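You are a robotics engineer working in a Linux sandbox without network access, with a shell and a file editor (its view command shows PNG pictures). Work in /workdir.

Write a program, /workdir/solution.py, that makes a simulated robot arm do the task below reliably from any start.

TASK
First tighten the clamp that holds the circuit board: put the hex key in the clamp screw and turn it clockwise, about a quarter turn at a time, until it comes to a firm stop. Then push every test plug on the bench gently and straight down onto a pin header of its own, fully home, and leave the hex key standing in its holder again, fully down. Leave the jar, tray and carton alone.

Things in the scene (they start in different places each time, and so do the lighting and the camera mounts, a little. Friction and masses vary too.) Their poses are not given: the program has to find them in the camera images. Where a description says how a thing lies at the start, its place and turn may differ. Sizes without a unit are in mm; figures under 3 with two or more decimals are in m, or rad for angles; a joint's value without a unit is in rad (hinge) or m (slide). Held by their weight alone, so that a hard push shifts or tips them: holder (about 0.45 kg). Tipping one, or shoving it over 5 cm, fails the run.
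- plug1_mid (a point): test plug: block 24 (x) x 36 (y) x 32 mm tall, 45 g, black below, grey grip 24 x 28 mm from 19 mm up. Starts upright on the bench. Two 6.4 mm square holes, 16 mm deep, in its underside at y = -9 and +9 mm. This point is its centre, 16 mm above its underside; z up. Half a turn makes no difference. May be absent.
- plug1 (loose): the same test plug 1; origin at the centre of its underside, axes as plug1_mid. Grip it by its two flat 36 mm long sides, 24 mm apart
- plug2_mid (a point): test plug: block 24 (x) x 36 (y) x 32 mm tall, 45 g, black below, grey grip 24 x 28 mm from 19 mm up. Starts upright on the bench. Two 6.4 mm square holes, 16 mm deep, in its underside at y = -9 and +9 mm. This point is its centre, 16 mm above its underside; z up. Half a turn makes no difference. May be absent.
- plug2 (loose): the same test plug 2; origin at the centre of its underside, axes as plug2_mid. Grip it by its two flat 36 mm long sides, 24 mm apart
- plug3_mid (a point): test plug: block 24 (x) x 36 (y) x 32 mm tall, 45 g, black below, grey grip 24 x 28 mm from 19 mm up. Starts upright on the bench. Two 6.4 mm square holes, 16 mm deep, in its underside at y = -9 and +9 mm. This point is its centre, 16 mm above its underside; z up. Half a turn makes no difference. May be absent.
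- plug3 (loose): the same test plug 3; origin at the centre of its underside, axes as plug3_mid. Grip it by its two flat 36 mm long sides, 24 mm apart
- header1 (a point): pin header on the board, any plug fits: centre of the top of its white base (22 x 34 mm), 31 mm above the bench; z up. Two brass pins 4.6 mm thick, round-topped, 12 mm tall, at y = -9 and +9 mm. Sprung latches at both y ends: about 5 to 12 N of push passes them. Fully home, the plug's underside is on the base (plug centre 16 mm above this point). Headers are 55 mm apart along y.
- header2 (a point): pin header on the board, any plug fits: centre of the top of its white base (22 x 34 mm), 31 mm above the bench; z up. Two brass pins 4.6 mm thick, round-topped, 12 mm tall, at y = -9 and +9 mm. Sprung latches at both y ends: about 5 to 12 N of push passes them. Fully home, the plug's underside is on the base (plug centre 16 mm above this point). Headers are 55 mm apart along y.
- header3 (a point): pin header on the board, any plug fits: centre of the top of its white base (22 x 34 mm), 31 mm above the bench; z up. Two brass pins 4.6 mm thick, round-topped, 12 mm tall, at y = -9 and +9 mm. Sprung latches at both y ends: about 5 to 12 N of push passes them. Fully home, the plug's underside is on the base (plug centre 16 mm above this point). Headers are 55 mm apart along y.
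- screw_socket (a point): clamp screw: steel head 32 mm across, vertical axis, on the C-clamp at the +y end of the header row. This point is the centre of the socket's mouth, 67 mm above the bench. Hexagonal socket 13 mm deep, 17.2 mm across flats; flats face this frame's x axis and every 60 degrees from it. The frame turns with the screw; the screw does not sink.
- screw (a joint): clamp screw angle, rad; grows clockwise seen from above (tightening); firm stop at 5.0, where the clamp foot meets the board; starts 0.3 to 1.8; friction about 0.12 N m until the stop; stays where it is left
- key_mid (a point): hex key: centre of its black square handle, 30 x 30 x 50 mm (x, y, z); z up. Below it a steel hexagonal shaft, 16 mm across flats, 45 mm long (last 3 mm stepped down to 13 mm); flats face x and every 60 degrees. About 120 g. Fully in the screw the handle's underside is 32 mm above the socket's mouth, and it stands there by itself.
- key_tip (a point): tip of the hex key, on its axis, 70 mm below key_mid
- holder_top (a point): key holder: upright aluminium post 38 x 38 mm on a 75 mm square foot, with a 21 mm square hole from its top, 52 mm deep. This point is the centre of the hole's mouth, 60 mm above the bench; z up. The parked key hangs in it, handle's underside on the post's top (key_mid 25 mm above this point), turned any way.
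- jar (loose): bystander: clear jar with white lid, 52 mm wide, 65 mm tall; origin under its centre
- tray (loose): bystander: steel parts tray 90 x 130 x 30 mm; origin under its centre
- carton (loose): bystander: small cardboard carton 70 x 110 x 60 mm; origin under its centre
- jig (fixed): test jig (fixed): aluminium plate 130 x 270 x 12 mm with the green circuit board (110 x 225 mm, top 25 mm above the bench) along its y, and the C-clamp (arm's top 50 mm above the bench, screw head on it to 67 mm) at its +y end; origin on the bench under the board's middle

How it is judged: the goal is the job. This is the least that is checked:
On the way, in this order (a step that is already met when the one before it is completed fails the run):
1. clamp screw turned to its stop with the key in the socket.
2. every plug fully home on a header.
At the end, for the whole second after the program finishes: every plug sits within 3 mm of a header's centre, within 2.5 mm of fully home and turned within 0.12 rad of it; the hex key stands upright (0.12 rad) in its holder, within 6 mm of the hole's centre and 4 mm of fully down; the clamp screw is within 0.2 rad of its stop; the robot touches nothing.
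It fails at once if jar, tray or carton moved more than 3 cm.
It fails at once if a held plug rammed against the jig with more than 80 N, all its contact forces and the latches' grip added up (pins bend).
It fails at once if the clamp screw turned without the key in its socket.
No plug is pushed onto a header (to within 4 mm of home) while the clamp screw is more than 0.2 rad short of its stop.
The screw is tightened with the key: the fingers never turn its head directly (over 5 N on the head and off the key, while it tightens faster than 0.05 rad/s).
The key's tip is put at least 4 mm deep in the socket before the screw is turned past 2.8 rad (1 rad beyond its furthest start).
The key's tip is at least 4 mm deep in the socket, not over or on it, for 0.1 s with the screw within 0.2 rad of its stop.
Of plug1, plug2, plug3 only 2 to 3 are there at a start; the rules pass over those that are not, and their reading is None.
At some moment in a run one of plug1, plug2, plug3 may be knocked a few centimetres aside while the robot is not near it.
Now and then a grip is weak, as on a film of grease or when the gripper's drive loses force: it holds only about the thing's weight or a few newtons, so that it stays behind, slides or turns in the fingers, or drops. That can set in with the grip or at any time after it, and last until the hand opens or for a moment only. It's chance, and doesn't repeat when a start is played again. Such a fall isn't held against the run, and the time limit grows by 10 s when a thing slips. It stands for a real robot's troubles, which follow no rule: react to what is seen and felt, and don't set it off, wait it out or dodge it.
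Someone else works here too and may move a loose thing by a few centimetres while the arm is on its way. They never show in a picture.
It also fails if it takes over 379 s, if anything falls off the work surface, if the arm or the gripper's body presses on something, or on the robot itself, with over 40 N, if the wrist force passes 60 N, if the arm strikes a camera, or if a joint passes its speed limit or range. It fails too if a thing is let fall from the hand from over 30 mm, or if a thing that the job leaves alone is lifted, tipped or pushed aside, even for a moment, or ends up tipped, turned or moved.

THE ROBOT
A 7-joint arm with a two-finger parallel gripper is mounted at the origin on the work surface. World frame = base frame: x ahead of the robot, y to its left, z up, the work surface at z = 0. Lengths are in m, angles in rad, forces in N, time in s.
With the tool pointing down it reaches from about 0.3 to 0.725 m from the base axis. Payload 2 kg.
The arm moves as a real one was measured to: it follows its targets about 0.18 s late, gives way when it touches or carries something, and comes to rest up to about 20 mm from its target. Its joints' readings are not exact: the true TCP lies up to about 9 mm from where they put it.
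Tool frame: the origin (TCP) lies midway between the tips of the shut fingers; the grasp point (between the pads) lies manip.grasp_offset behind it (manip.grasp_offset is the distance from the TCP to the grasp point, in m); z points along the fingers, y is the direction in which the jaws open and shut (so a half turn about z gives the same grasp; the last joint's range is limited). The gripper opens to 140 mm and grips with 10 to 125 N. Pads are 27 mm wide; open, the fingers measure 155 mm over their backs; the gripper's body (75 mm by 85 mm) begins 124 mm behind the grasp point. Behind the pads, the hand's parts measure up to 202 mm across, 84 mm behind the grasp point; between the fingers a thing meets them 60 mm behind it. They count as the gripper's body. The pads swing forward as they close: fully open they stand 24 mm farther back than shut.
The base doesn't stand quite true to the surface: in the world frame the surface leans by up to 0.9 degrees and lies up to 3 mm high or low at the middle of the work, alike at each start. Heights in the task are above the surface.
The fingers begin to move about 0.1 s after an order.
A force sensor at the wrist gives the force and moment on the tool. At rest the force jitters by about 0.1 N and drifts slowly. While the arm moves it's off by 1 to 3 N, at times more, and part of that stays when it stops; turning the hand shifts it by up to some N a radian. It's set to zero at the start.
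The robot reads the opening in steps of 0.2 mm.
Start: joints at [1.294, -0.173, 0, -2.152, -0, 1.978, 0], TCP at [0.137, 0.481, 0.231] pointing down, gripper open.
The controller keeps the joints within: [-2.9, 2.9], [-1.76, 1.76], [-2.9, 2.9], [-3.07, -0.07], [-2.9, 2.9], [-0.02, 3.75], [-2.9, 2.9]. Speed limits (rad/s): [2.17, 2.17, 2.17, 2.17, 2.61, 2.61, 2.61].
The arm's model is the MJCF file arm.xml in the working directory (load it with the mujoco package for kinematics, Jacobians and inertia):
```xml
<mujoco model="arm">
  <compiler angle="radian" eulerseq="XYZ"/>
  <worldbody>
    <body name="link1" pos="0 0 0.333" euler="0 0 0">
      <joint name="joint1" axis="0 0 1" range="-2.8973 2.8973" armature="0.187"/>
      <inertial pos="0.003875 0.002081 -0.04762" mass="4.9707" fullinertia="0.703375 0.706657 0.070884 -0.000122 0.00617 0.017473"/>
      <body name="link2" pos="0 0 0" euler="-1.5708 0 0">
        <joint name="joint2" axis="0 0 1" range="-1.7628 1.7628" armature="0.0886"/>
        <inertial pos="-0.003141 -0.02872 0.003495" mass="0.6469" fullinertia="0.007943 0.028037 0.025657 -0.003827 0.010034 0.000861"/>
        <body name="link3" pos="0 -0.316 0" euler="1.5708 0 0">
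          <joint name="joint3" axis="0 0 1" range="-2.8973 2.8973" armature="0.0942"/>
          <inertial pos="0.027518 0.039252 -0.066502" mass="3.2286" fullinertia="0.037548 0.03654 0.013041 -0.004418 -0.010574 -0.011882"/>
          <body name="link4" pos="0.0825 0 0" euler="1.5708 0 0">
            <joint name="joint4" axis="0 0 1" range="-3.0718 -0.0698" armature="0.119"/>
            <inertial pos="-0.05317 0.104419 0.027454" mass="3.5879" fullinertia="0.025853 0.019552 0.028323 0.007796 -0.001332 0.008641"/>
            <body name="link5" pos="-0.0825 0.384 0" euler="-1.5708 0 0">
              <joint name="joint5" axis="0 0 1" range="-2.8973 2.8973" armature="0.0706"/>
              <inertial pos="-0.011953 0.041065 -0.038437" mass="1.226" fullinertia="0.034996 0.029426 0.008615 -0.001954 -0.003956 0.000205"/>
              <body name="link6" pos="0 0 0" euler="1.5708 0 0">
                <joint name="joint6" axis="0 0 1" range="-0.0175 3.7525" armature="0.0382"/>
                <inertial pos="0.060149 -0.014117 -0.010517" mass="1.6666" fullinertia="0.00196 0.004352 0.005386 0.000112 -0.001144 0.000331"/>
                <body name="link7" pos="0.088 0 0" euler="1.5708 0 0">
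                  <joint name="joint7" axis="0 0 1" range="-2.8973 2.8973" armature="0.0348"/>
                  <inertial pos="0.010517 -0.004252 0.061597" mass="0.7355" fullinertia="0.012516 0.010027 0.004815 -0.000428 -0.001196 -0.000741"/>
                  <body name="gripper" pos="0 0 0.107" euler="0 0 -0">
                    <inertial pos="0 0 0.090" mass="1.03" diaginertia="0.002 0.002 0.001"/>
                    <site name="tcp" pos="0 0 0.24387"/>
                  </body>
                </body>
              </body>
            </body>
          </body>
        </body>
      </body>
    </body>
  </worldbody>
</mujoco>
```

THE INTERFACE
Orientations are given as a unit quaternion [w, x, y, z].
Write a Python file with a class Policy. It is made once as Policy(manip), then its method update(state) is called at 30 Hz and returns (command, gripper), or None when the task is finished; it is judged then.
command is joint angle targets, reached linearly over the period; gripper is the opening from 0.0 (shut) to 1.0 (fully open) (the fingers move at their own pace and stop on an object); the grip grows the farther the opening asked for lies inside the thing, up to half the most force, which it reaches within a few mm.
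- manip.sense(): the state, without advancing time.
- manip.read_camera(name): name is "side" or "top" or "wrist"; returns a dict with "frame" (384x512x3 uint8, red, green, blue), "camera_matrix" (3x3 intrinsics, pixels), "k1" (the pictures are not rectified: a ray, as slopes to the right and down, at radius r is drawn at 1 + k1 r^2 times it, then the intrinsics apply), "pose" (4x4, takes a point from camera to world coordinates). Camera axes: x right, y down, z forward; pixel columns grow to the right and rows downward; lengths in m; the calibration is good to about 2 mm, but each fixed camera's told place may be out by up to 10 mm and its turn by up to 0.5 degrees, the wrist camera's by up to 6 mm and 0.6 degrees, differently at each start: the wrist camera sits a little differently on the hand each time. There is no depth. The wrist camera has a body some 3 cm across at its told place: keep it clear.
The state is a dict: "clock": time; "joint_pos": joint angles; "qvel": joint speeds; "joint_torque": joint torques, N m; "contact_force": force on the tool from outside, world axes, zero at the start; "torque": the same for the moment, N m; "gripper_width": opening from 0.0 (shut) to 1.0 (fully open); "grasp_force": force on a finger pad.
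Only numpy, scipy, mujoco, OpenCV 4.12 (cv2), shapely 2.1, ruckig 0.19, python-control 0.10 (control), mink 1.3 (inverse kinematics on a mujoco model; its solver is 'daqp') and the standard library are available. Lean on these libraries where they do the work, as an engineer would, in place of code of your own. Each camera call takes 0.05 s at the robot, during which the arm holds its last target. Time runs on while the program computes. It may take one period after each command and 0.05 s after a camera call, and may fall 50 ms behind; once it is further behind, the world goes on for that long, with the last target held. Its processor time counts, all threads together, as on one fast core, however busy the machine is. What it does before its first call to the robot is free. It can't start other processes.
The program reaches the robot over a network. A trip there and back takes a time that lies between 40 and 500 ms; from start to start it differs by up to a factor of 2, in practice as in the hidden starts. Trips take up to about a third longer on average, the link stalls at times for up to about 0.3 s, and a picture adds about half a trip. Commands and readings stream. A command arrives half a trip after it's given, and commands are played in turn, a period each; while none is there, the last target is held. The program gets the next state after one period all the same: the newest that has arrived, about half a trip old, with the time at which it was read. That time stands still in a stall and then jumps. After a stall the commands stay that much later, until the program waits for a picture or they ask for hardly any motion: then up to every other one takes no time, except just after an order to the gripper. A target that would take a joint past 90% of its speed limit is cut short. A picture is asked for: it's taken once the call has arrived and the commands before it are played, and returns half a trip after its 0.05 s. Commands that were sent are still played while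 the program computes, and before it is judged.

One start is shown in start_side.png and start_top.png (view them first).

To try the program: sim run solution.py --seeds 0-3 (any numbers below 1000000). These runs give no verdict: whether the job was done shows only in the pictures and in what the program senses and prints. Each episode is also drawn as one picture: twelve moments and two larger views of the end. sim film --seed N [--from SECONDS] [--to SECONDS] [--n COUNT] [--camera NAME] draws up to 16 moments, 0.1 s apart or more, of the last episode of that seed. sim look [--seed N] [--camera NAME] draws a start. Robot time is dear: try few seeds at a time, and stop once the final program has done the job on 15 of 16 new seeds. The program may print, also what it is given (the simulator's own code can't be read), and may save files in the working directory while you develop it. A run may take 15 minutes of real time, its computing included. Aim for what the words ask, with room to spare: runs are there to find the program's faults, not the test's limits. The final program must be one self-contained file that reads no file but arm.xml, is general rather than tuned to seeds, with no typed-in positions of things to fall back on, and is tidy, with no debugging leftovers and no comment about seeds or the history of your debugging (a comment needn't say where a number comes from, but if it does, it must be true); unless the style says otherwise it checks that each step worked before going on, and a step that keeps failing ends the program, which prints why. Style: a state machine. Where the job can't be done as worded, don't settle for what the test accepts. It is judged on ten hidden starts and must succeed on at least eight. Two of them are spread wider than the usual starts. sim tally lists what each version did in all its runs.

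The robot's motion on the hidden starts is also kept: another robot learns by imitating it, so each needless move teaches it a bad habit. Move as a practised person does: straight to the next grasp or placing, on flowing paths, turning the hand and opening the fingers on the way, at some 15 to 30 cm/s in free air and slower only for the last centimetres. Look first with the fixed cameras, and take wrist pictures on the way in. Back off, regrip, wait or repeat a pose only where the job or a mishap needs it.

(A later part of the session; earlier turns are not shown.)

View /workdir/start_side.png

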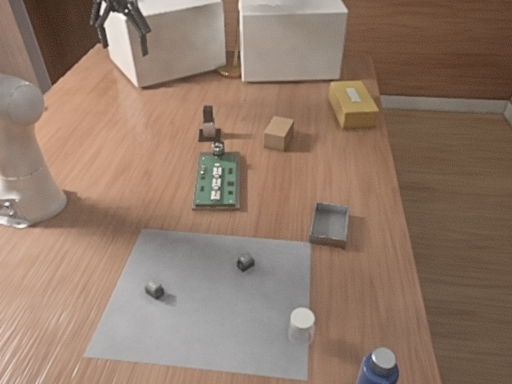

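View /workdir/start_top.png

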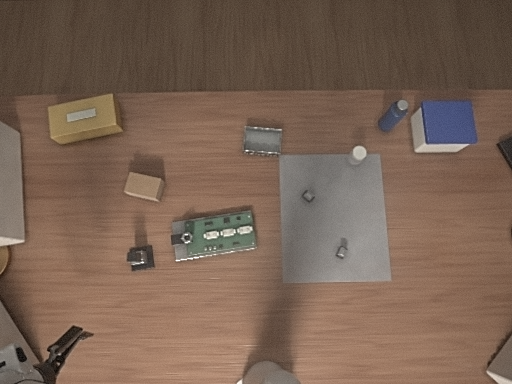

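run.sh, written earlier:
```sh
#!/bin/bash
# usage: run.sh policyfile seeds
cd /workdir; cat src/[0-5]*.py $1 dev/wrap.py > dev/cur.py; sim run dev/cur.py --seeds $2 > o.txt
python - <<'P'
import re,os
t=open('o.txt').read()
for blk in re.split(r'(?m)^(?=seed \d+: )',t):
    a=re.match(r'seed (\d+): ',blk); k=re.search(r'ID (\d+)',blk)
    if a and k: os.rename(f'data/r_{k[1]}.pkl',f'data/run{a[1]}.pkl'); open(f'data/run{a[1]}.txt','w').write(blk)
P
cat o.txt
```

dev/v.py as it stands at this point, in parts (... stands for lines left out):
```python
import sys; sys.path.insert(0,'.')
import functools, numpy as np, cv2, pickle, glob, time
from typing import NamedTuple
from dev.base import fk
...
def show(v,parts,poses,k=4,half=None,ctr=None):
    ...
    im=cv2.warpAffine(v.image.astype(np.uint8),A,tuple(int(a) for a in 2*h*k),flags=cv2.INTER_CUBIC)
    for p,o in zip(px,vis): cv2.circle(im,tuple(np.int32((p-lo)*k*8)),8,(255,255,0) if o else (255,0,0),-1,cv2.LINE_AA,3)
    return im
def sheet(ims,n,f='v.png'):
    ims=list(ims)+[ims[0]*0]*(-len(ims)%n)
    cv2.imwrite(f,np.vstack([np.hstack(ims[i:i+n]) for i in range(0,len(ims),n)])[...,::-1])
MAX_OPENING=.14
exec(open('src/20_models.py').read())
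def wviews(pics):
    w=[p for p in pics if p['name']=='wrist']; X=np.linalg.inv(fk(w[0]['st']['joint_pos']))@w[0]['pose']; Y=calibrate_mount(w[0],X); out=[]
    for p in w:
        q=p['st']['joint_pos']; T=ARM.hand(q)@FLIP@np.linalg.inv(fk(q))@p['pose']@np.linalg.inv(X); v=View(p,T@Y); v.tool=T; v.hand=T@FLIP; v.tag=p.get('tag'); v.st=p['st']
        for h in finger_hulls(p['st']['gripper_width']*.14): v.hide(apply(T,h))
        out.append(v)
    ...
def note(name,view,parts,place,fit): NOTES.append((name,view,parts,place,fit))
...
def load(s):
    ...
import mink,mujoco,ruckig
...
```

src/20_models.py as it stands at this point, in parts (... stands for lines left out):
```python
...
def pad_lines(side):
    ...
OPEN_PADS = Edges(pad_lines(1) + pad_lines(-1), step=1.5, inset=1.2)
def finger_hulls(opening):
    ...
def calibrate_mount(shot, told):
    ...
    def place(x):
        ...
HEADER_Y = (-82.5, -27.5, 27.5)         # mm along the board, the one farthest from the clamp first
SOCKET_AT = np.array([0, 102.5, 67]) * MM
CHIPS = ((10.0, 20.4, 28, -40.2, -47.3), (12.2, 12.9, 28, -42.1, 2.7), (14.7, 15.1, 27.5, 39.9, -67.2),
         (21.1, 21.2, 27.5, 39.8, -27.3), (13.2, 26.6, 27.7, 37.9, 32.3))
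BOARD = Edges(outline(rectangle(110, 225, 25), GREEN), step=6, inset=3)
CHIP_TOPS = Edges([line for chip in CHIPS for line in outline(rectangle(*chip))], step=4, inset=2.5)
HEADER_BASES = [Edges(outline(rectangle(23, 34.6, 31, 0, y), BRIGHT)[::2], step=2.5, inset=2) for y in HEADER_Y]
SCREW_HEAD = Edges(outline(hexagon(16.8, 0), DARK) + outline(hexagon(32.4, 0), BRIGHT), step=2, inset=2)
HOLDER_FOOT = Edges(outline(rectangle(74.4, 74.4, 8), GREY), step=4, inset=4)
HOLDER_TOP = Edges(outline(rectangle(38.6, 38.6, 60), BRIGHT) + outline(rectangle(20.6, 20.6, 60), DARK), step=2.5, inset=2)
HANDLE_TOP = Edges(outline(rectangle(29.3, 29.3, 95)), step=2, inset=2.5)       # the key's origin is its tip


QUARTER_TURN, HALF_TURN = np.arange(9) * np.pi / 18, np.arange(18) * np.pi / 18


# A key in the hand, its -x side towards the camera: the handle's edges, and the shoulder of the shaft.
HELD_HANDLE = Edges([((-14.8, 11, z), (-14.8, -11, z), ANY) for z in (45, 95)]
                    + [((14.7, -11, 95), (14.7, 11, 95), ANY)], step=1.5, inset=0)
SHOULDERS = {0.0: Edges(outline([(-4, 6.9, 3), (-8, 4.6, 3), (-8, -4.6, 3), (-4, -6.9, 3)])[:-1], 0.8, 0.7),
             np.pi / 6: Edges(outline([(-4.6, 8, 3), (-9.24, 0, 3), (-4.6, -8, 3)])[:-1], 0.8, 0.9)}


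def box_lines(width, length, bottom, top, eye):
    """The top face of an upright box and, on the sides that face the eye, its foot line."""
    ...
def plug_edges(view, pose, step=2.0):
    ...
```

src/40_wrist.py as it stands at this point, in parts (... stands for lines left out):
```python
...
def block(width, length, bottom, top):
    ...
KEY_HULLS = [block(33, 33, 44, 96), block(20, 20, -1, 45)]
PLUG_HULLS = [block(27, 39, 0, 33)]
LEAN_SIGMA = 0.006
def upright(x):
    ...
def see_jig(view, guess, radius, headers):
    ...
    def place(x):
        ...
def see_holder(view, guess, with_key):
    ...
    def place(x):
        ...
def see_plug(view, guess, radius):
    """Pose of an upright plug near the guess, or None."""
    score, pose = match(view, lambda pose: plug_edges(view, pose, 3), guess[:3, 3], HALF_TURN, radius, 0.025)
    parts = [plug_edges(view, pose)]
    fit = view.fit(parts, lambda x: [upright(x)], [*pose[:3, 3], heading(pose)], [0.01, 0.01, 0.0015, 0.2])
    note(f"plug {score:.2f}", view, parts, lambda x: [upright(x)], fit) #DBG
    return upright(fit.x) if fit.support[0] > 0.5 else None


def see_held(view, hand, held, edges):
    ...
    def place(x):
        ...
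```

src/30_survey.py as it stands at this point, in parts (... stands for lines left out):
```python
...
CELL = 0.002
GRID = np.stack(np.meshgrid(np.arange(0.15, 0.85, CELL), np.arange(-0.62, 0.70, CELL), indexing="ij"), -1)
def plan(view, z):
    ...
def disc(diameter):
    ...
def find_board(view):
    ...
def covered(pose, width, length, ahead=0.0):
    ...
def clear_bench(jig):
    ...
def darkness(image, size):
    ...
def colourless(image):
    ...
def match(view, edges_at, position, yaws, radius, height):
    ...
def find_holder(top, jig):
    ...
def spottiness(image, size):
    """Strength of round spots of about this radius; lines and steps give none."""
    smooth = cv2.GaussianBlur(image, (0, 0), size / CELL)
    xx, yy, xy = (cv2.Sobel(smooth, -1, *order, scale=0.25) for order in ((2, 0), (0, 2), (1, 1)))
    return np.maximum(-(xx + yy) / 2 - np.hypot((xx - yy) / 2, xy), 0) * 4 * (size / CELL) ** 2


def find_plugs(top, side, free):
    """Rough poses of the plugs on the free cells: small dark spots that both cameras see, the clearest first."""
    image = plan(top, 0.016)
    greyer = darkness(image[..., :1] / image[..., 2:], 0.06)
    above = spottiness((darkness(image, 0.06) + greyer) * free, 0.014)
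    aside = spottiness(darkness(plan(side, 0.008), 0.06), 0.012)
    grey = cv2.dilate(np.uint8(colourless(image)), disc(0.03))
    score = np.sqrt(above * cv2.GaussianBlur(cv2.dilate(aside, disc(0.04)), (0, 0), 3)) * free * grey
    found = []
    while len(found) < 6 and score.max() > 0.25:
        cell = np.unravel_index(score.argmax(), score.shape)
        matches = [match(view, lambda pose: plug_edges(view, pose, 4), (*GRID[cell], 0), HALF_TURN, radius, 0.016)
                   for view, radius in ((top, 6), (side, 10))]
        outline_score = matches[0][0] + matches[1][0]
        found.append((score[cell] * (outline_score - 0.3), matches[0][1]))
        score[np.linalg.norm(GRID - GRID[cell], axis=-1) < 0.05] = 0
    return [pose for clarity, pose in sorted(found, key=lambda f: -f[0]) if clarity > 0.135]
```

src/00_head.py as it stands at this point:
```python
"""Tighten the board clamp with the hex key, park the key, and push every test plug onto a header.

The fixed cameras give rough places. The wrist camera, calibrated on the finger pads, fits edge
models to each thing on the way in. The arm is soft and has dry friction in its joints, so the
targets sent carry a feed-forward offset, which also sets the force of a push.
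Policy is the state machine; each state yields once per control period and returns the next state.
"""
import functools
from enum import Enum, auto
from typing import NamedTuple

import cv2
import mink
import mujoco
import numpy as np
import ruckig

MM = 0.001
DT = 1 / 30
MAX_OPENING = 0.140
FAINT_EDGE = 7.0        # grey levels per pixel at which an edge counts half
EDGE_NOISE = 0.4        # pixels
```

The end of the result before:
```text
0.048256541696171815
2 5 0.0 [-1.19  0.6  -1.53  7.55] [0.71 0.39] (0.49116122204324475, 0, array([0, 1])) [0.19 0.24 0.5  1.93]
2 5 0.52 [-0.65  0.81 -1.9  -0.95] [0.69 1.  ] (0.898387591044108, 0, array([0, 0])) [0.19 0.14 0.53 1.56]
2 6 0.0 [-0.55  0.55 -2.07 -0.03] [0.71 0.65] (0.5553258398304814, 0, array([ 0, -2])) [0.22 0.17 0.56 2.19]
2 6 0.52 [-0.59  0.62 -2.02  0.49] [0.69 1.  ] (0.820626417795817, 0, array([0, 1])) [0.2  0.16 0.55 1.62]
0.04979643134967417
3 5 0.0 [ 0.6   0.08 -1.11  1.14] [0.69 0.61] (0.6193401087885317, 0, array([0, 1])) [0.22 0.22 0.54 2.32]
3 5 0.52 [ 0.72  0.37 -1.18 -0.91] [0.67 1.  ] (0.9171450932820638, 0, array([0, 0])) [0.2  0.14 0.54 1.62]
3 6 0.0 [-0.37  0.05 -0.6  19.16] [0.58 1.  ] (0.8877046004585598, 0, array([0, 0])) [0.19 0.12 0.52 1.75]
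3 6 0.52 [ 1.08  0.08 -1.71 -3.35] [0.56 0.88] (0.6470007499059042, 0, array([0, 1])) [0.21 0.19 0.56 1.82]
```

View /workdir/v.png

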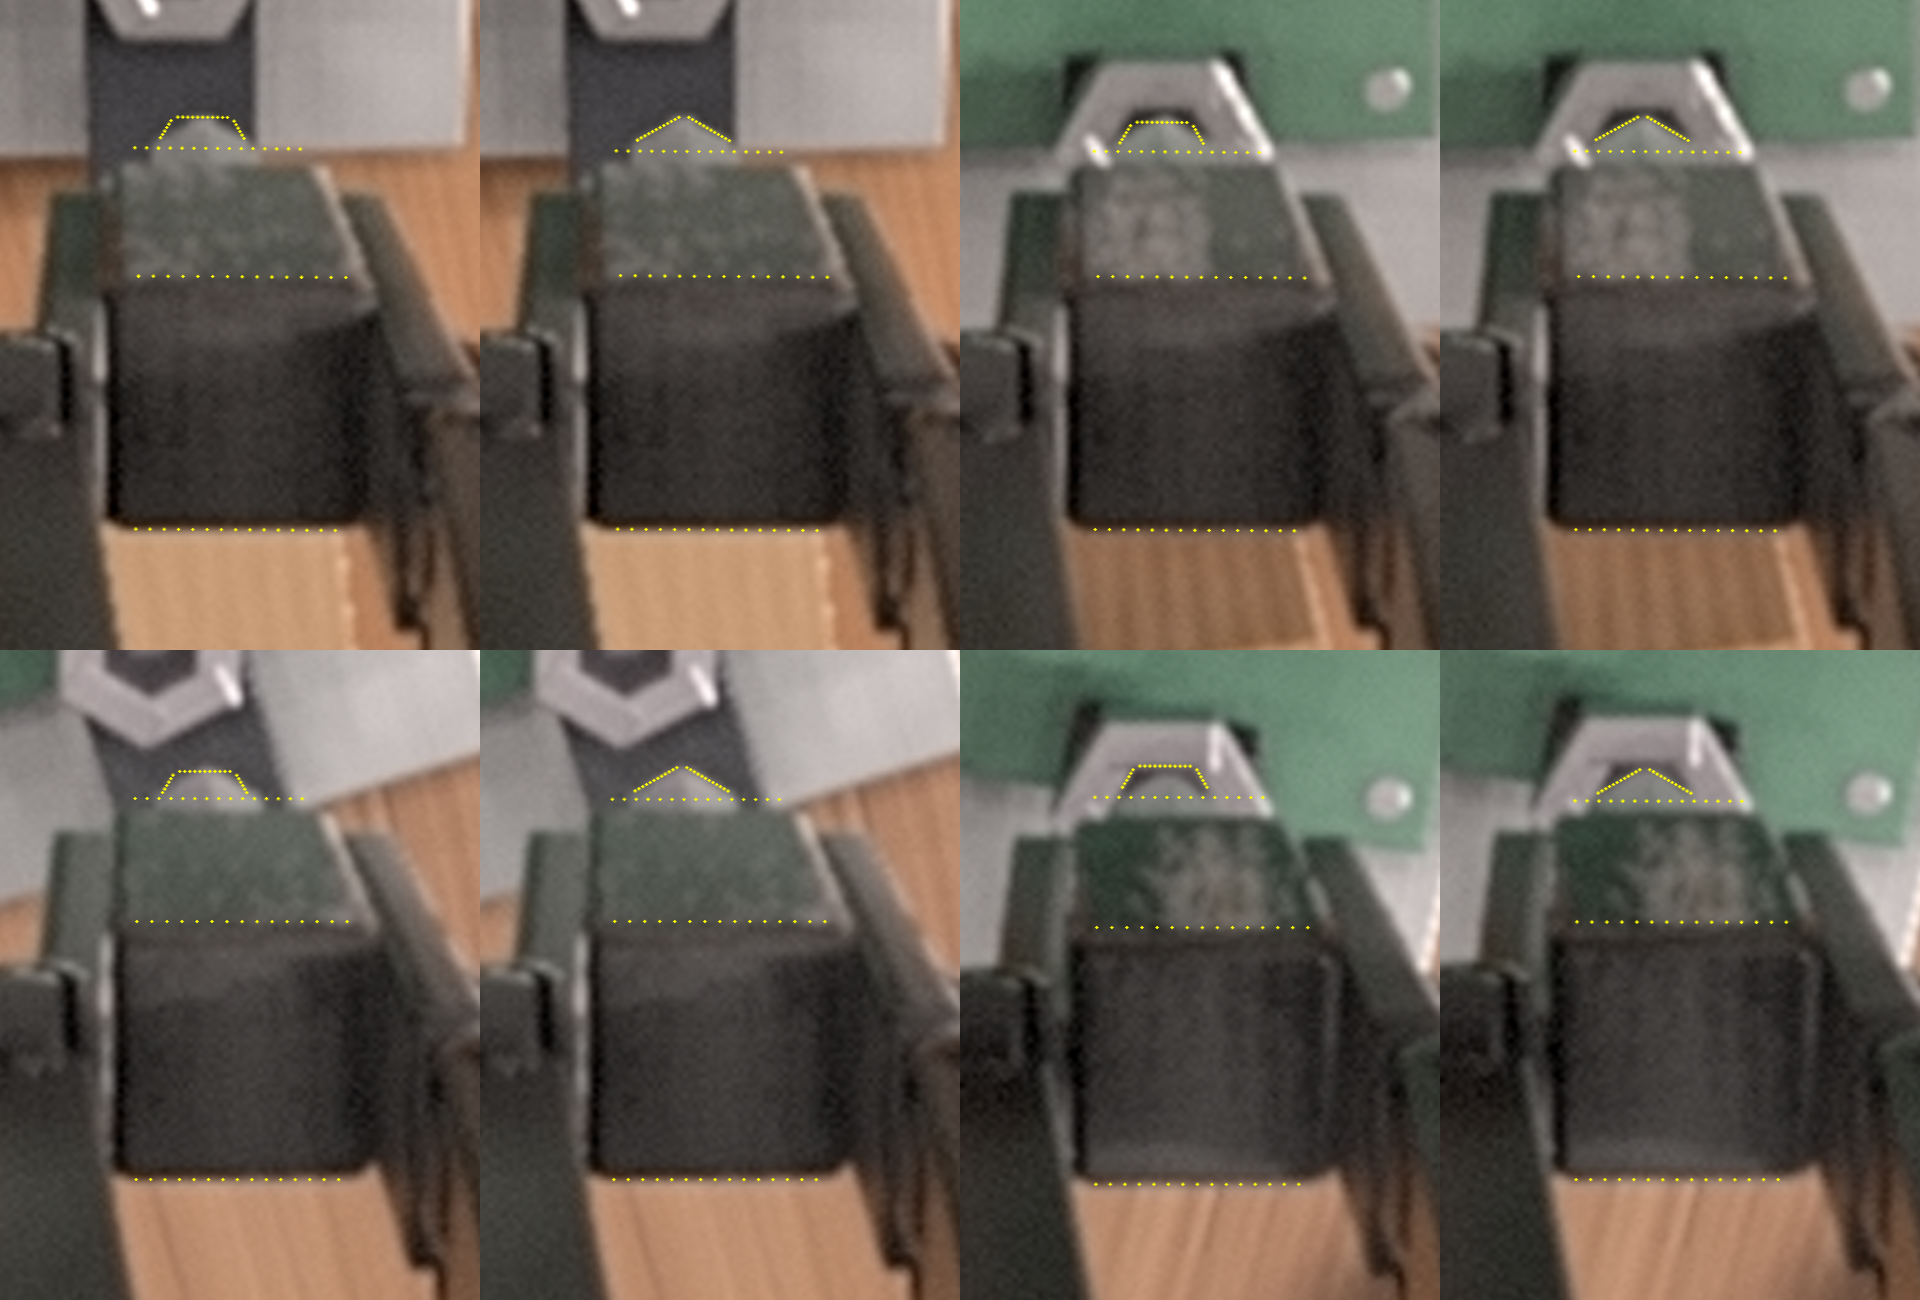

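```bash
cd /workdir; python - <<'E'
s=open('src/20_models.py').read()
s=s.replace('''HELD_HANDLE = Edges([((-14.8, 11, z), (-14.8, -11, z), ANY) for z in (45, 95)]
                    + [((14.7, -11, 95), (14.7, 11, 95), ANY)], step=1.5, inset=0)''','''HELD_HANDLE = Edges([((-12.9, 11, 45), (-12.9, -11, 45), ANY), ((-14.4, 11, 95), (-14.4, -11, 95), ANY),
                     ((14.2, -11, 95), (14.2, 11, 95), ANY)], step=1.5, inset=0)''')
open('src/20_models.py','w').write(s)
E
cat > src/40_wrist.py <<'E'
# ---------------------------------------------------------------- the wrist camera

def block(width, length, bottom, top, y=0.0):
    return MM * np.array(rectangle(width, length, bottom, 0, y) + rectangle(width, length, top, 0, y))


KEY_HULLS = [block(33, 33, 44, 96), block(20, 20, -1, 45)]
PLUG_HULL = block(27, 39, 0, 33)
JIG_HULL = block(130, 275, 0, 30, 20)


def upright(x):
    return frame(x[:3], x[3])


def header_pose(jig, index):
    return jig @ frame((0, HEADER_Y[index] * MM, 0.031))


def see_jig(view, guess, radius, bare):
    """Poses of the jig and of the screw's socket, or None. bare: the headers that carry no plug."""
    parts = [BOARD, CHIP_TOPS, *(HEADER_BASES[i] for i in bare)]
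    turns = np.arange(-4, 5) * 0.015 if radius > 10 else [0]
    poses = [frame((*guess[:2, 3], 0), heading(guess) + turn) for turn in turns]
    _, index, shift = view.search([(parts, [pose] * len(parts)) for pose in poses], radius)[0]
    origin = view.locate(view.project(apply(poses[0], (0, 0, 0.025))) + shift, 0.025)

    def place(x):
        jig = frame(x[:3], x[3], (x[4], x[5], 0))
        return [jig @ frame(SOCKET_AT, x[6])] + [jig] * len(parts)

    prior = [*origin[:2], 0, heading(poses[index]), 0, 0, 0]
    sigma = [0.01, 0.01, 0.0003, 0.05, 0.003, 0.003, 1]
    rough = view.fit(parts, lambda x: place(x)[1:], prior, sigma, reaches=(6, 4, 3)).x
    turns = np.arange(8) * np.pi / 24
    rough[6] = turns[view.search([([SCREW_HEAD], place([*rough[:6], turn])[:1]) for turn in turns], 2)[0][1]]
    fit = view.fit([SCREW_HEAD] + parts, place, prior, sigma, rough, (3, 2, 1.5))
    note("jig", view, [SCREW_HEAD] + parts, place, fit) #DBG
    socket, jig = place(fit.x)[:2]
    return (jig, socket) if fit.support[1] > 0.35 and fit.support[1:].mean() > 0.3 else None


def see_holder(view, guess, with_key):
    """Poses of the holder and of the key parked in it (or the holder's again), or None."""
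    top = HANDLE_TOP if with_key else HOLDER_TOP
    _, pose = match(view, lambda _: HOLDER_FOOT, (*guess[:2, 3], 0), np.arange(18) * np.pi / 36, 80, 0.008)
    prior = [*pose[:3, 3], heading(pose), 0, 0, 0]
    start = list(prior)
    if with_key:
        _, key = match(view, lambda _: top, pose[:3, 3] + (0, 0, KEY_PARKED), QUARTER_TURN, 4, 0.095)
        prior[6] = heading(key)
        start[4:] = *(key[:2, 3] - pose[:2, 3]), prior[6]

    def place(x):
        shifted = np.add(x[:3], (x[4], x[5], KEY_PARKED * with_key))
        return [upright(x), frame(shifted, x[6] if with_key else x[3])]

    fit = view.fit([HOLDER_FOOT, top], place, prior, [0.01, 0.01, 0.0003, 0.1, 0.001, 0.001, 0.2], start)
    note("holder", view, [HOLDER_FOOT, top], place, fit) #DBG
    return place(fit.x) if fit.support[0] > 0.4 and fit.support[1] > 0.45 else None


def see_plug(view, guess):
    """Pose of a plug standing on the bench, as near the guess as there is one; or None."""
    for radius, floor in ((45, 0.5), (140, 0.42)):
        score, pose = match(view, lambda pose: plug_edges(view, pose, 3), (*guess[:2, 3], 0), HALF_TURN, radius, 0.025)
        if radius > 45:
            score, pose = match(view, lambda pose: plug_edges(view, pose, 3), pose[:3, 3], HALF_TURN, 8, 0.025)
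        parts = [plug_edges(view, pose)]
        fit = view.fit(parts, lambda x: [upright(x)], [*pose[:3, 3], heading(pose)], [0.01, 0.01, 0.0002, 0.2])
        note(f"plug {score:.2f}", view, parts, lambda x: [upright(x)], fit) #DBG
        if score > floor and fit.support[0] > 0.5:
            return upright(fit.x)
    return None


def track_held(view, hand, held, parts):
    """Pose in the hand of the thing held, which may have slid or tipped between the pads; or None."""
    def place(x):
        return [hand @ frame(x[:3], 0, (0, x[3], 0)) @ held] * len(parts)

    fit = view.fit(parts, place, np.zeros(4), [0.002, 0.0005, 0.0004, 0.006])
    note("held", view, parts, place, fit) #DBG
    if fit.support.min() < 0.6:
        guesses = [(0, 0, z, tip) for z in np.arange(-0.030, 0.016, 0.003) for tip in (-0.16, -0.08, 0, 0.08, 0.16)]
        _, index, shift = view.search([(parts, place(guess)) for guess in guesses], 6)[0]
        guess = np.add(guesses[index], (shift[1] * 0.0006, 0, 0, 0))
        other = view.fit(parts, place, guess, [0.003, 0.0005, 0.003, 0.05])
        note("slid", view, parts, place, other) #DBG
        if other.support.mean() > fit.support.mean() + 0.15:
            fit = other
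    return np.linalg.inv(hand) @ place(fit.x)[0] if fit.support.mean() > 0.45 else None


def see_held_key(view, hand, held):
    """Pose of the key in the hand and the turn of its shaft's flats from the hand's x; or None."""
    held = track_held(view, hand, held, [HELD_HANDLE])
    if held is None:
        return None
    found = view.search([([shoulder], [hand @ held]) for shoulder in SHOULDERS.values()], 3)
    flats = list(SHOULDERS)[found[0][1]]
    parts = [HELD_HANDLE, SHOULDERS[flats]]

    def place(x):
        return [hand @ frame(x[:3], 0, (0, x[3], 0)) @ held] * 2

    fit = view.fit(parts, place, np.zeros(4), [0.002, 0.0004, 0.0003, 0.01], reaches=(3, 2, 1.5))
    note(f"shaft {flats:.2f} {found[0][0]:.2f} {found[1][0]:.2f}", view, parts, place, fit) #DBG
    return np.linalg.inv(hand) @ place(fit.x)[0], flats


E
sed -i 's/^CHIPS = /KEY_PARKED = 0.015                      # height of the key'"'"'s tip in the holder\nCHIPS = /' src/20_models.py
cat > src/60_policy.py <<'E'
# ---------------------------------------------------------------- the job

class Grip(NamedTuple):
    width: float        # of the thing between the pads
    height: float       # of the fingertips above the thing's lowest point
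    opening: float      # on the way in and out
    weight: float


KEY, PLUG = Grip(0.030, 0.053, 0.058, 1.2), Grip(0.024, 0.008, 0.046, 0.45)

SOCKET_DEPTH = 0.013
FREE_TURN = 3.05        # rad that the screw turns at least before its stop, less a margin
STOP_TORQUE = 0.5       # N m
PLUG_PUSH = 15.0        # N
BUMP = 7.0              # N that ends a descent
MAX_TRIES = 6
TURN, FEEL, SEAT = Pace(0.05, 1.1, 0.3), Pace(0.05, 0.28, 0.2), Pace(0.02, 0.5, 0.15)

# Shifts (hand frame) for successive tries at a hole, should the pictures be a little off.
NUDGES = MM * np.array([(0, 0, 0), (0, 0, 0), (0.8, 0, 0), (-0.8, 0, 0), (0, 0.8, 0), (0, -0.8, 0), (0, 0, 0)])


class State(Enum):
    SURVEY = auto()
    FETCH_KEY = auto()
    CARRY_KEY = auto()
    INSERT_KEY = auto()
    TURN_SCREW = auto()
    REGRIP_KEY = auto()
    WITHDRAW_KEY = auto()
    PARK_KEY = auto()
    FETCH_PLUG = auto()
    PUSH_PLUG = auto()
    REGRIP_PLUG = auto()
    CHECK_BENCH = auto()
    DONE = auto()


class GiveUp(Exception):
    """A step keeps failing."""


class Lost(Exception):
    """The fingers have closed on nothing."""


class Policy:
    def __init__(self, manip):
        self.manip, self.arm = manip, Arm()
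        self.opening = MAX_OPENING
        self.sensed = None
        self.told_mount = self.mount = None                 # the wrist camera in the tool frame
        self.jig = self.socket = self.holder = None
        self.plugs = []                                     # rough poses of the plugs still on the bench
        self.placed = 0
        self.grip = self.held = None                        # what is in the hand, and its pose there
        self.flats = 0.0                                    # turn of the key's flats from the hand's x
        self.turned, self.tight = 0.0, False
        self.tries = collections.Counter()
        self.stage = State.SURVEY
        self.steps = self.survey()

    def update(self, state):
        self.sensed = state
        while self.stage is not State.DONE:
            try:
                next(self.steps)
                return self.arm.command(self.sensed["joint_pos"]), self.opening / MAX_OPENING
            except StopIteration as finished:
                self.enter(finished.value)
            except Lost:
                self.steps = self.recover()
            except GiveUp as reason:
                print(f"Giving up in {self.stage.name}: {reason}")
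                self.stage = State.DONE
        return None

    def enter(self, stage):
        print(f"{self.sensed['clock']:.1f} {stage.name}") #DBG
        self.stage = stage
        if stage is not State.DONE:
            self.steps = getattr(self, stage.name.lower())()

    def retry(self, reason, stage=None):
        """Count a failure of this step, and name the state to go on with."""
        key = self.stage, self.placed
        self.tries[key] += 1
        if self.tries[key] > MAX_TRIES:
            raise GiveUp(reason)
        print(f"{self.stage.name}: {reason}")
        return stage or self.stage

    # ------------------------------------------------------------ senses

    @property
    def hand(self):
        return self.arm.hand(self.sensed["joint_pos"])

    @property
    def width(self):
        return self.sensed["gripper_width"] * MAX_OPENING

    @property
    def yaw(self):
        return self.arm.goal[3]

    def fixed_views(self):
        shots = [self.manip.read_camera(name) for name in ("top", "side")]
        return [View(shot, BASE @ shot["pose"]) for shot in shots]

    def look(self):
        """A wrist picture and the hand's pose in it. All commands have been played by then."""
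        shot = self.manip.read_camera("wrist")
        self.sensed = self.manip.sense()
        self.check_grip()
        told = shot["pose"] @ np.linalg.inv(self.told_mount)
        tool = self.hand @ FLIP @ np.linalg.inv(self.arm.tool(self.sensed["joint_pos"])) @ told
        print("    err", ((self.hand[:3, 3] - self.arm.goal[:3]) * 1e3).round(1), (self.hand[:2, 2] * 1e3).round(), self.sensed["contact_force"].round(1), round(self.width * 1e3, 1), round(self.sensed["grasp_force"])) #DBG
        return View(shot, tool @ self.mount), tool @ FLIP

    def hide_hand(self, view, hand):
        """Mask the fingers and what they hold."""
        for hull in finger_hulls(self.width):
            view.hide(apply(hand @ FLIP, hull))
        for hull in {KEY: KEY_HULLS, PLUG: [PLUG_HULL], None: []}[self.grip]:
            view.hide(apply(hand @ self.held, hull))

    def refresh_jig(self, view, radius):
        for index in range(self.placed):
            view.hide(apply(header_pose(self.jig, index), PLUG_HULL))
        seen = see_jig(view, self.jig, radius, range(self.placed, 3))
        if seen:
            self.jig, self.socket = seen
        return bool(seen)

    def check_grip(self):
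        if self.grip and self.width < self.grip.width - 0.008:
            raise Lost

    # ------------------------------------------------------------ motions

    def wait(self, seconds):
        for _ in range(round(seconds / DT)):
            self.check_grip()
            yield

    def go(self, position, yaw, pace, overlap=0.0):
        """Move the hand; return when `overlap` seconds are left, for the next move to blend in."""
        self.arm.move(position, yaw, pace)
        while self.arm.time_left > overlap:
            yield from self.wait(DT)

    def rise(self, top, clear, pace=NEAR):
        """Head straight up for one height of the hand, and return on passing another."""
        self.arm.move((*self.arm.goal[:2], top), self.yaw, pace)
        while self.arm.path[2] < clear and self.arm.legs:
            yield from self.wait(DT)

    def descend(self, position, yaw, pace, limit=BUMP):
        """Like go, but stops and returns False if the hand is pushed up."""
        self.arm.move(position, yaw, pace)
        forces = collections.deque([0.0] * 3, 3)
        while self.arm.legs:
            forces.append(self.sensed["contact_force"][2] + self.arm.load)
            if min(forces) > limit:
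                self.arm.anchor(self.sensed["joint_pos"])
                return False
            yield from self.wait(DT)
        return True

    def press(self, force, seconds):
        for self.arm.push in np.linspace(self.arm.push, force, round(seconds / DT) + 1)[1:]:
            yield from self.wait(DT)

    def over(self, target, height, yaw, shift=(0, 0, 0)):
        """Where the hand goes to have the held thing's origin this high above the target."""
        offset = np.subtract(shift, self.held[:3, 3] if self.grip else 0)
        return apply(frame(target[:3, 3] + (0, 0, height), yaw), offset)

    def turn_to(self, angle, period, position, then=None):
        """The yaw, among those equivalent to this angle, that takes the least turning within the wrist's range."""
        options = angle + period * np.arange(-12, 13)
        options = options[abs(np.arctan2(position[1], position[0]) - options) < 2.7]
        return min(options, key=lambda yaw: abs(yaw - self.yaw) + (0 if then is None else 1.01 * abs(yaw - then)))

    def close(self, grip, held):
        """Close the fingers; True if they hold the thing squarely and firmly."""
        self.opening = grip.width - 0.012
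        for _ in range(round(1.5 / DT)):
            yield
            if self.width < grip.width + 0.001 and self.sensed["grasp_force"] > 30:
                self.grip, self.held, self.arm.load = grip, held, grip.weight
                return True
            if self.width < self.opening + 0.002:
                break
        self.opening = grip.opening
        yield from self.wait(0.3)
        return False

    def release(self):
        self.opening = self.grip.opening
        self.grip = self.held = None
        self.arm.load = self.arm.push = 0.0
        yield from self.wait(0.3)

    # ------------------------------------------------------------ states

    def survey(self):
        """Find everything with the fixed cameras, and calibrate the wrist camera."""
        top, side = self.fixed_views()
        shot = self.manip.read_camera("wrist")
        self.sensed = self.manip.sense()
        self.arm.anchor(self.sensed["joint_pos"])
        self.told_mount = np.linalg.inv(self.arm.tool(self.sensed["joint_pos"])) @ shot["pose"]
        self.mount = calibrate_mount(shot, self.told_mount)
        self.jig = find_board(top)
        self.holder = None if self.jig is None else find_holder(top, self.jig)
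        if self.mount is None or self.holder is None:
            yield from self.wait(0.3)
            return self.retry("the finger pads, the board or the key holder can't be made out")
        self.plugs = find_plugs(top, side, self.jig, self.holder)
        print("plugs", [(p[:2, 3].round(3), round(heading(p), 2)) for p in self.plugs]) #DBG
        return State.FETCH_KEY

    def fetch_key(self):
        self.opening = KEY.opening
        at_screw = heading(self.jig) + np.pi / 2
        yaw = self.turn_to(at_screw, 2 * np.pi, self.holder[:3, 3])
        yield from self.go(self.over(self.holder, 0.145, yaw, (0.015, 0, 0)), yaw, FREE)
        view, hand = self.look()
        self.hide_hand(view, hand)
        seen = see_holder(view, self.holder, with_key=True)
        if not seen:
            self.relocate_holder()
            return self.retry("the key isn't seen in its holder")
        self.holder, key = seen
        yaw = self.turn_to(heading(key), np.pi / 2, key[:3, 3])
        yield from self.go(self.over(key, 0.105, yaw), yaw, NEAR, overlap=0.2)
        landed = yield from self.descend(self.over(key, KEY.height, yaw), yaw, NEAR)
        if not (landed and (yield from self.close(KEY, frame((0, 0, -KEY.height))))):
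            yield from self.rise(0.145, 0.12)
            return self.retry("the fingers didn't get a firm grip on the key")
        self.held = frame((0, 0, KEY_PARKED - self.hand[2, 3]))
        yield from self.rise(KEY.height + 0.105, KEY.height + 0.072)
        return State.WITHDRAW_KEY if self.tight else State.CARRY_KEY

    def relocate_holder(self):
        found = find_holder(self.fixed_views()[0], self.jig)
        self.holder = self.holder if found is None else found

    def carry_key(self):
        """Stop just short of the screw, where both the socket and the key's shaft show."""
        yaw = self.turn_to(heading(self.jig) + np.pi / 2, 2 * np.pi, self.jig[:3, 3])
        yield from self.go(self.over(self.jig @ frame(SOCKET_AT), 0.035, yaw, (0.02, 0, 0)), yaw, FREE)
        view, hand = self.look()
        key = see_held_key(view, hand, self.held)
        if key:
            self.held, self.flats = key
        self.hide_hand(view, hand)
        if not (self.refresh_jig(view, 40) and key):
            return self.retry("the screw or the key in the hand can't be made out")
        return State.INSERT_KEY

    def insert_key(self):
        tried = self.tries[self.stage, self.placed]
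        flats = self.flats + np.pi / 6 * (tried in (2, 6))
        yaw = self.turn_to(heading(self.socket) - flats, np.pi / 3, self.socket[:3, 3])
        self.arm.anchor(self.sensed["joint_pos"])
        yield from self.go(self.over(self.socket, 0.006, yaw), yaw, NEAR)
        view, hand = self.look()
        self.hide_hand(view, hand)
        self.refresh_jig(view, 3)
        self.arm.anchor(self.sensed["joint_pos"])
        yield from self.go(self.over(self.socket, 0.002, yaw, NUDGES[tried]), yaw, SEAT, overlap=0.15)
        yield from self.descend(self.over(self.socket, -SOCKET_DEPTH - 0.001, yaw, NUDGES[tried]), yaw, SEAT, 5)
        view, hand = self.look()
        held = track_held(view, hand, self.held, [HELD_HANDLE])
        self.held = self.held if held is None else held
        depth = self.socket[2, 3] - (hand @ self.held)[2, 3]
        print("    depth", round(depth * 1e3, 1), ((hand @ self.held)[:2, 3] - self.socket[:2, 3]).round(4) * 1e3) #DBG
        self.arm.anchor(self.sensed["joint_pos"])
        if depth < 0.008:
            yield from self.go(self.arm.goal[:3] + (0, 0, depth + 0.003), yaw, CREEP)
            self.look()
            return self.retry(f"the key went only {depth / MM:.1f} mm into the socket")
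        self.socket[:2, 3] = (hand @ self.held)[:2, 3]
        return State.TURN_SCREW

    def turn_screw(self):
        """One quarter turn: brisk while the stop can't be near, then slow enough to feel it in time."""
        start, place = self.yaw, self.arm.goal[:3]
        brisk = np.clip(FREE_TURN - self.turned, 0, np.pi / 2)
        slack = self.sensed["torque"][2]
        torques = []
        for angle, pace in ((brisk, TURN), (np.pi / 2, FEEL)):
            if start - angle < self.yaw - 1e-6:
                self.arm.move(place, start - angle, pace)
            while self.arm.time_left > (0.25 if pace is TURN else 0):
                yield from self.wait(DT)
                torques.append(self.sensed["torque"][2] - slack)
                if min(torques[-2:]) > STOP_TORQUE:
                    return (yield from self.ease_off(start))
        while heading_gap(self.hand, self.yaw) > 0.03 and len(torques) < 400:
            yield from self.wait(DT)
            torques.append(self.sensed["torque"][2] - slack)
            if min(torques[-2:]) > STOP_TORQUE:
                return (yield from self.ease_off(start))
        print("    torque", np.median(torques).round(3), np.max(torques).round(3)) #DBG
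        if self.turned == 0 and np.median(torques) < 0.04 and self.sensed["grasp_force"] > 30:
            yield from self.rise(self.arm.goal[2] + 0.04, self.arm.goal[2] + 0.02)
            return self.retry("the key turns without driving the screw", State.CARRY_KEY)
        self.turned += np.pi / 2
        if self.turned > 4 * np.pi:
            raise GiveUp("the screw doesn't come to a stop")
        return State.REGRIP_KEY

    def ease_off(self, start):
        """The key has met something firm: take the torque off."""
        self.arm.anchor(self.sensed["joint_pos"])
        self.turned += start - self.yaw
        print("    stop", self.turned, self.yaw - heading(self.jig)) #DBG
        yield from self.go(self.arm.goal[:3], self.yaw + 0.03, TURN)
        if self.turned < FREE_TURN - 0.2:
            return self.retry("the key jammed before the screw can be at its stop", State.REGRIP_KEY)
        self.tight = True
        return State.WITHDRAW_KEY

    def regrip_key(self):
        """Let go of the key in the socket, swing back a quarter turn and take it again."""
        yaw = self.yaw
        if self.grip:
            yield from self.release()
            yaw = self.turn_to(yaw, np.pi / 2, self.socket[:3, 3], then=heading(self.jig) + np.pi / 2)
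        else:
            yield from self.go(self.over(self.socket, 0.09, yaw), yaw, NEAR)
            view, hand = self.look()
            self.hide_hand(view, hand)
            score, key = match(view, lambda _: HANDLE_TOP, self.socket[:3, 3] - (0, 0, SOCKET_DEPTH),
                               np.arange(18) * np.pi / 36, 8, 0.095)
            yaw = self.turn_to(heading(key), np.pi / 2, key[:3, 3], then=heading(self.jig) + np.pi / 2)
            yield from self.go(self.arm.goal[:3], yaw, NEAR)
        yield from self.go(self.over(self.socket, KEY.height - SOCKET_DEPTH, yaw), yaw, NEAR)
        if not (yield from self.close(KEY, frame((0, 0, -KEY.height)))):
            return self.retry("the fingers didn't get a firm grip on the key")
        self.held = frame((0, 0, self.socket[2, 3] - SOCKET_DEPTH - self.hand[2, 3]))
        return State.WITHDRAW_KEY if self.tight else State.TURN_SCREW

    def withdraw_key(self):
        yield from self.rise(KEY.height + 0.1, KEY.height + 0.074)
        return State.PARK_KEY

    def park_key(self):
        yaw = self.yaw
        yield from self.go(self.over(self.holder, 0.095, yaw, (0.022, 0, 0)), yaw, FREE)
        view, hand = self.look()
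        key = see_held_key(view, hand, self.held)
        self.held = key[0] if key else self.held
        self.hide_hand(view, hand)
        seen = see_holder(view, self.holder, with_key=False)
        if not seen:
            self.relocate_holder()
            return self.retry("the holder isn't seen")
        self.holder, post = seen
        self.arm.anchor(self.sensed["joint_pos"])
        yield from self.go(self.over(post, 0.066, yaw), yaw, NEAR, overlap=0.1)
        if (yield from self.descend(self.over(post, 0.050, yaw), yaw, CREEP, 4)):
            yield from self.descend(self.over(post, KEY_PARKED - 0.002, yaw), yaw, Pace(0.05, 1, 0.3), 4)
        view, hand = self.look()
        held = track_held(view, hand, self.held, [HELD_HANDLE])
        self.held = self.held if held is None else held
        proud = (hand @ self.held)[2, 3] - KEY_PARKED
        print("    proud", round(proud * 1e3, 1)) #DBG
        self.arm.anchor(self.sensed["joint_pos"])
        if proud > 0.01:
            yield from self.rise(hand[2, 3] - proud + 0.08, hand[2, 3] - proud + 0.055)
            return self.retry(f"the key stands {proud / MM:.0f} mm proud of the holder")
        yield from self.release()
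        yield from self.rise(0.135, 0.113)
        return State.FETCH_PLUG

    def fetch_plug(self):
        if not self.plugs or self.placed == 3:
            return State.CHECK_BENCH
        self.opening = PLUG.opening
        guess, at_header = self.plugs[0], heading(self.jig) - np.pi / 2
        yaw = self.turn_to(heading(guess) + np.pi / 2, np.pi, guess[:3, 3], then=at_header)
        yield from self.go(self.over(guess, 0.085, yaw, (0.015, 0, 0)), yaw, FREE)
        view, hand = self.look()
        self.hide_hand(view, hand)
        view.hide(apply(self.jig, JIG_HULL))
        plug = see_plug(view, guess)
        if plug is None:
            self.plugs.pop(0)
            return self.retry("no plug where one was expected")
        nearest = np.argmin([np.linalg.norm(known[:2, 3] - plug[:2, 3]) for known in self.plugs])
        self.plugs.pop(nearest)
        self.plugs.insert(0, plug)
        yaw = self.turn_to(heading(plug) + np.pi / 2, np.pi, plug[:3, 3], then=at_header)
        self.arm.anchor(self.sensed["joint_pos"])
        yield from self.go(self.over(plug, 0.04, yaw), yaw, NEAR, overlap=0.15)
        landed = yield from self.descend(self.over(plug, PLUG.height, yaw), yaw, NEAR)
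        if not (landed and (yield from self.close(PLUG, np.eye(4)))):
            yield from self.rise(0.085, 0.05)
            return self.retry("the fingers didn't get a firm grip on the plug")
        self.held = frame((apply(np.linalg.inv(self.hand), plug[:3, 3])[0], 0, -self.hand[2, 3]), np.pi / 2)
        yield from self.rise(PLUG.height + 0.075, PLUG.height + 0.04)
        return State.PUSH_PLUG

    def push_plug(self):
        yaw = self.turn_to(heading(self.jig) - np.pi / 2, 2 * np.pi, self.jig[:3, 3])
        yield from self.go(self.over(header_pose(self.jig, self.placed), 0.042, yaw), yaw, FREE)
        view, hand = self.look()
        held = track_held(view, hand, self.held, [plug_edges(view, hand @ self.held, 1.5)])
        self.held = self.held if held is None else held
        self.hide_hand(view, hand)
        self.refresh_jig(view, 5)
        header, nudge = header_pose(self.jig, self.placed), NUDGES[self.tries[self.stage, self.placed]]
        yaw += wrap(heading(header) - np.pi / 2 - yaw)
        self.arm.anchor(self.sensed["joint_pos"])
        yield from self.go(self.over(header, 0.024, yaw, nudge), yaw, Pace(0.06, 1, 0.25), overlap=0.2)
        return (yield from self.seat_plug(self.over(header, 0, yaw, nudge), yaw))

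    def seat_plug(self, home, yaw):
        """Push the held plug past the latches; it is home if the hand stops, firmly, at the right height."""
        yield from self.go(home, yaw, SEAT, overlap=0.3)
        yield from self.press(PLUG_PUSH, 1.0)
        yield from self.wait(0.2)
        view, hand = self.look()
        force, proud = self.sensed["contact_force"][2], hand[2, 3] - home[2]
        held = track_held(view, hand, self.held, [plug_edges(view, hand @ self.held, 1.5)])
        slid = 0 if held is None else held[2, 3] - self.held[2, 3]
        print("    home", round(proud * 1e3, 1), round(slid * 1e3, 1), round(force, 1)) #DBG
        self.arm.anchor(self.sensed["joint_pos"])
        yield from self.press(0, 0.15)
        if proud > 0.002 and self.stage is State.PUSH_PLUG:
            yield from self.rise(home[2] + 0.042, home[2] + 0.03)
            return self.retry(f"the plug stopped {proud / MM:.1f} mm short of home")
        yield from self.release()
        if abs(proud) > 0.002 or slid > 0.003 or force < 0.6 * PLUG_PUSH:
            return self.retry("the plug slid in the fingers", State.REGRIP_PLUG)
        self.placed += 1
        self.plugs.pop(0)
        yield from self.rise(0.09, 0.066)
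        return State.FETCH_PLUG

    def regrip_plug(self):
        """Take a fresh grip on a plug that stands on its header, and push again."""
        header, yaw = header_pose(self.jig, self.placed), self.yaw
        yield from self.go(self.over(header, 0.02, yaw), yaw, NEAR)
        view, hand = self.look()
        heights = np.arange(0, 0.024, 0.002)
        poses = [header @ frame((0, 0, z)) for z in heights]
        score, index, _ = view.search([([plug_edges(view, pose, 1.5)], [pose]) for pose in poses], 1)[0]
        print("    on header", score, heights[index]) #DBG
        yield from self.go(self.over(header, heights[index] + PLUG.height, yaw), yaw, NEAR)
        if not (yield from self.close(PLUG, frame((0, 0, -PLUG.height), np.pi / 2))):
            return self.retry("the fingers didn't get a firm grip on the plug")
        return (yield from self.seat_plug(self.over(header, 0, yaw), yaw))

    def check_bench(self):
        yield from self.go(self.arm.goal[:3], self.yaw, NEAR)
        if self.placed < 3:
            self.plugs = find_plugs(*self.fixed_views(), self.jig, self.holder)
            print("plugs", [(p[:2, 3].round(3), round(heading(p), 2)) for p in self.plugs]) #DBG
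            if self.plugs or self.placed < 2:
                return self.retry("a plug is left on the bench", State.FETCH_PLUG)
        return State.DONE

    def recover(self):
        """The thing has slipped out of the hand: go back to where it was taken."""
        grip = self.grip
        self.arm.halt()
        yield from self.release()
        if grip is PLUG:
            yield from self.rise(0.09, 0.07)
            return self.retry("the plug slipped out", State.FETCH_PLUG)
        if self.stage in (State.FETCH_KEY, State.CARRY_KEY):
            yield from self.rise(0.145, 0.12)
            return self.retry("the key slipped out", State.FETCH_KEY)
        return self.retry("the key slipped out", State.REGRIP_KEY)


def heading_gap(pose, yaw):
    return abs(wrap(heading(pose) - yaw))
E
sed -i 's/^import functools/import collections\nimport functools/' src/00_head.py
python - <<'E'
s=open('/workdir/src/30_survey.py').read()
s=s.replace('def find_plugs(top, side, free):','def find_plugs(top, side, jig, holder):').replace(' on the free cells:',':').replace('    image = plan(top, 0.016)\n','    image, free = plan(top, 0.016), clear_bench(jig) & ~covered(holder, 0.14, 0.14)\n')
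open('/workdir/src/30_survey.py','w').write(s)
E
dev/run.sh src/60_policy.py 2-3 | cut -c1-170
```

```text
seed 2: ran (95.26 s, 0.22 s of it while the program computed)
  peaks (forces smoothed over 0.04 s; joint_speed as a share of its limit): {'wrist_N': 6.51, 'joint_speed': 0.48}; upsets: ['plug3 knocked at 49.5 s']
  printed:
    plugs [(array([ 0.514, -0.343]), np.float64(0.7)), (array([ 0.381, -0.223]), np.float64(0.7))]
    1.4 FETCH_KEY
        err [-1.4  1.1  0.3] [ 2. -3.] [0.  0.  0.1] 58.0 0
        3 holder [455.4, 324.8, -0.0, 1220.1, -0.5, 0.2, 1088.8] [0.82, 0.93]
    6.2 CARRY_KEY
        err [-1.7  1.   0.5] [ 2. -3.] [ 0.  -0.2 -1.1] 28.3 62
        4 held [-1.7, 0.0, 0.2, 3.5] [0.78]
        4 shaft 0.52 0.83 0.42 [0.3, 0.5, 0.1, -7.8] [0.73, 1.0]
        4 jig [593.0, 101.8, -0.1, -244.3, 1.4, 1.4, 503.8] [0.8, 0.64, 0.62, 0.0, 1.0, 0.96]
    8.0 INSERT_KEY
        err [-0.2  0.5  0.1] [ 2. -2.] [ 0.2 -0.1 -1.3] 28.3 62
        5 jig [592.7, 101.5, 0.1, -242.7, 0.6, 2.4, 507.7] [0.96, 0.82, 0.64, 1.0, 1.0, 1.0]
        err [ 0.3  0.7 11.1] [-1. -3.] [-1.4 -0.6  5.9] 28.3 63
        6 held [0.1, -0.0, -0.0, 1.1] [0.87]
        depth 3.0 [0.3 0.9]
        err [-0.6  0.6 -0.2] [ 2. -2.] [ 0.1  0.2 -1. ] 28.3 62
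    INSERT_KEY: the key went only 3.0 mm into the socket
    12.0 INSERT_KEY
        err [-0.9  0.4  0.9] [ 2. -2.] [ 0.   0.1 -1.1] 28.3 62
        8 jig [592.5, 101.5, -0.1, -243.9, 1.2, 1.5, 484.1] [0.89, 0.62, 0.71, 1.0, 1.0, 1.0]
        err [ 0.3  0.8 11.1] [-2. -3.] [-1.4 -0.4  5.8] 28.3 63
        9 held [-0.0, 0.0, 0.0, 1.0] [0.96]
        depth 2.9 [0.3 0.8]
        err [-0.4 -0.  -0.2] [ 2. -2.] [-0.1  0.2 -0.9] 28.3 62
    INSERT_KEY: the key went only 2.9 mm into the socket
    15.6 INSERT_KEY
        err [-0.7  0.4 -0.1] [ 3. -1.] [ 0.   0.1 -1.3] 28.3 62
        11 jig [592.3, 101.2, 0.1, -243.1, 0.5, 2.8, 486.5] [0.81, 0.74, 0.7, 1.0, 1.0, 1.0]
        err [ 0.5  0.1 11.1] [-3. -3.] [-1.1 -0.8  6.2] 28.3 63
        12 held [0.1, 0.0, 0.0, -2.8] [0.89]
        depth 2.9 [-0.  1.]
        err [-0.7 -0.3  0.4] [ 3. -1.] [-0.1  0.2 -1.3] 28.3 62
    INSERT_KEY: the key went only 2.9 mm into the socket
    19.7 INSERT_KEY
        err [-0.5  0.2 -0.3] [ 2. -1.] [-0.   0.2 -1.2] 28.3 62
        14 jig [592.5, 101.5, -0.1, -244.2, 1.2, 1.4, 498.0] [0.95, 0.73, 0.66, 1.0, 1.0, 1.0]
        err [-0.1  0.4  1.5] [-0. -2.] [-0.1 -0.1 -0.2] 28.3 62
        15 held [-0.1, 0.0, 0.0, 0.9] [0.82]
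        depth 12.4 [ 0.1 -0.4]
    22.8 TURN_SCREW
        torque 0.129 0.157
    24.9 REGRIP_KEY
    26.1 TURN_SCREW
        torque 0.136 0.166
    28.4 REGRIP_KEY
    REGRIP_KEY: the fingers didn't get a firm grip on the key
    32.1 REGRIP_KEY
        err [-0.3 -0.5 -0.3] [ 1. -0.] [-0.4 -0.2 -0. ] 58.0 0
    35.2 TURN_SCREW
        torque 0.106 0.337
    41.4 REGRIP_KEY
    44.0 TURN_SCREW
        torque 0.026 0.386
    50.2 REGRIP_KEY
    52.8 TURN_SCREW
        torque 0.054 0.405
    58.9 REGRIP_KEY
    61.5 TURN_SCREW
        torque 0.031 0.376
    67.6 REGRIP_KEY
    70.2 TURN_SCREW
        torque 0.143 0.493
    76.3 REGRIP_KEY
    78.8 TURN_SCREW
        torque -0.011 0.341
    85.0 REGRIP_KEY
    87.5 TURN_SCREW
        torque 0.096 0.452
    Giving up in TURN_SCREW: the screw doesn't come to a stop
    ID 3551289
seed 3: ran (77.75 s, 0.33 s of it while the program computed)
  peaks (forces smoothed over 0.04 s; joint_speed as a share of its limit): {'wrist_N': 4.96, 'joint_speed': 0.46}; upsets: ['plug1 was moved 25 mm at 4.5 s', 'plug3 knoc
  printed:
    plugs [(array([ 0.462, -0.029]), np.float64(0.0)), (array([ 0.557, -0.186]), np.float64(0.35))]
    1.0 FETCH_KEY
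        err [-1.2  1.5  0.1] [ 2. -3.] [-0.  -0.  -0.3] 58.0 0
        3 holder [475.4, 259.3, -0.0, 1302.4, -1.0, -0.2, 1303.5] [0.79, 0.83]
    5.8 CARRY_KEY
        err [-1.5  1.2  0.7] [ 2. -4.] [-0.3 -0.  -1.4] 28.3 62
        4 held [-0.9, 0.0, 0.1, -0.1] [0.84]
        4 shaft 0.52 0.52 0.39 [0.3, 0.3, 0.1, -10.0] [0.84, 0.83]
        4 jig [636.3, 39.1, -0.2, 52.5, 0.8, -1.4, 700.6] [0.94, 0.67, 0.65, 0.0, 1.0, 1.0]
    7.3 INSERT_KEY
        err [-0.1  0.9 -0. ] [ 1. -4.] [-0.1 -0.2 -1.1] 28.3 62
        5 jig [636.7, 38.9, -0.0, 53.2, 0.1, -2.4, 723.2] [1.0, 0.81, 0.81, 0.0, 1.0, 1.0]
        err [-0.   0.7  1. ] [-0. -3.] [-0.1 -1.1 -0.3] 28.3 62
        6 held [-0.4, 0.0, 0.4, 7.2] [0.71]
        depth 12.7 [-0.4  0.1]
    10.0 TURN_SCREW
        torque 0.126 0.154
    12.0 REGRIP_KEY
    14.5 TURN_SCREW
        torque 0.135 0.174
    16.7 REGRIP_KEY
    19.1 TURN_SCREW
        torque 0.092 0.318
    25.1 REGRIP_KEY
    27.5 TURN_SCREW
        torque 0.029 0.359
    33.5 REGRIP_KEY
    35.9 TURN_SCREW
        torque 0.178 0.535
    42.0 REGRIP_KEY
    44.5 TURN_SCREW
        torque 0.024 0.364
    50.5 REGRIP_KEY
    53.0 TURN_SCREW
        torque 0.112 0.448
    59.0 REGRIP_KEY
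    61.5 TURN_SCREW
        torque 0.038 0.365
    67.7 REGRIP_KEY
    70.1 TURN_SCREW
        torque 0.129 0.489
    Giving up in TURN_SCREW: the screw doesn't come to a stop
    ID 3687172
seed 2 drawn, picture: /workdir/pics/film_34_2.png
seed 3 drawn, picture: /workdir/pics/film_34_3.png
2 run
```

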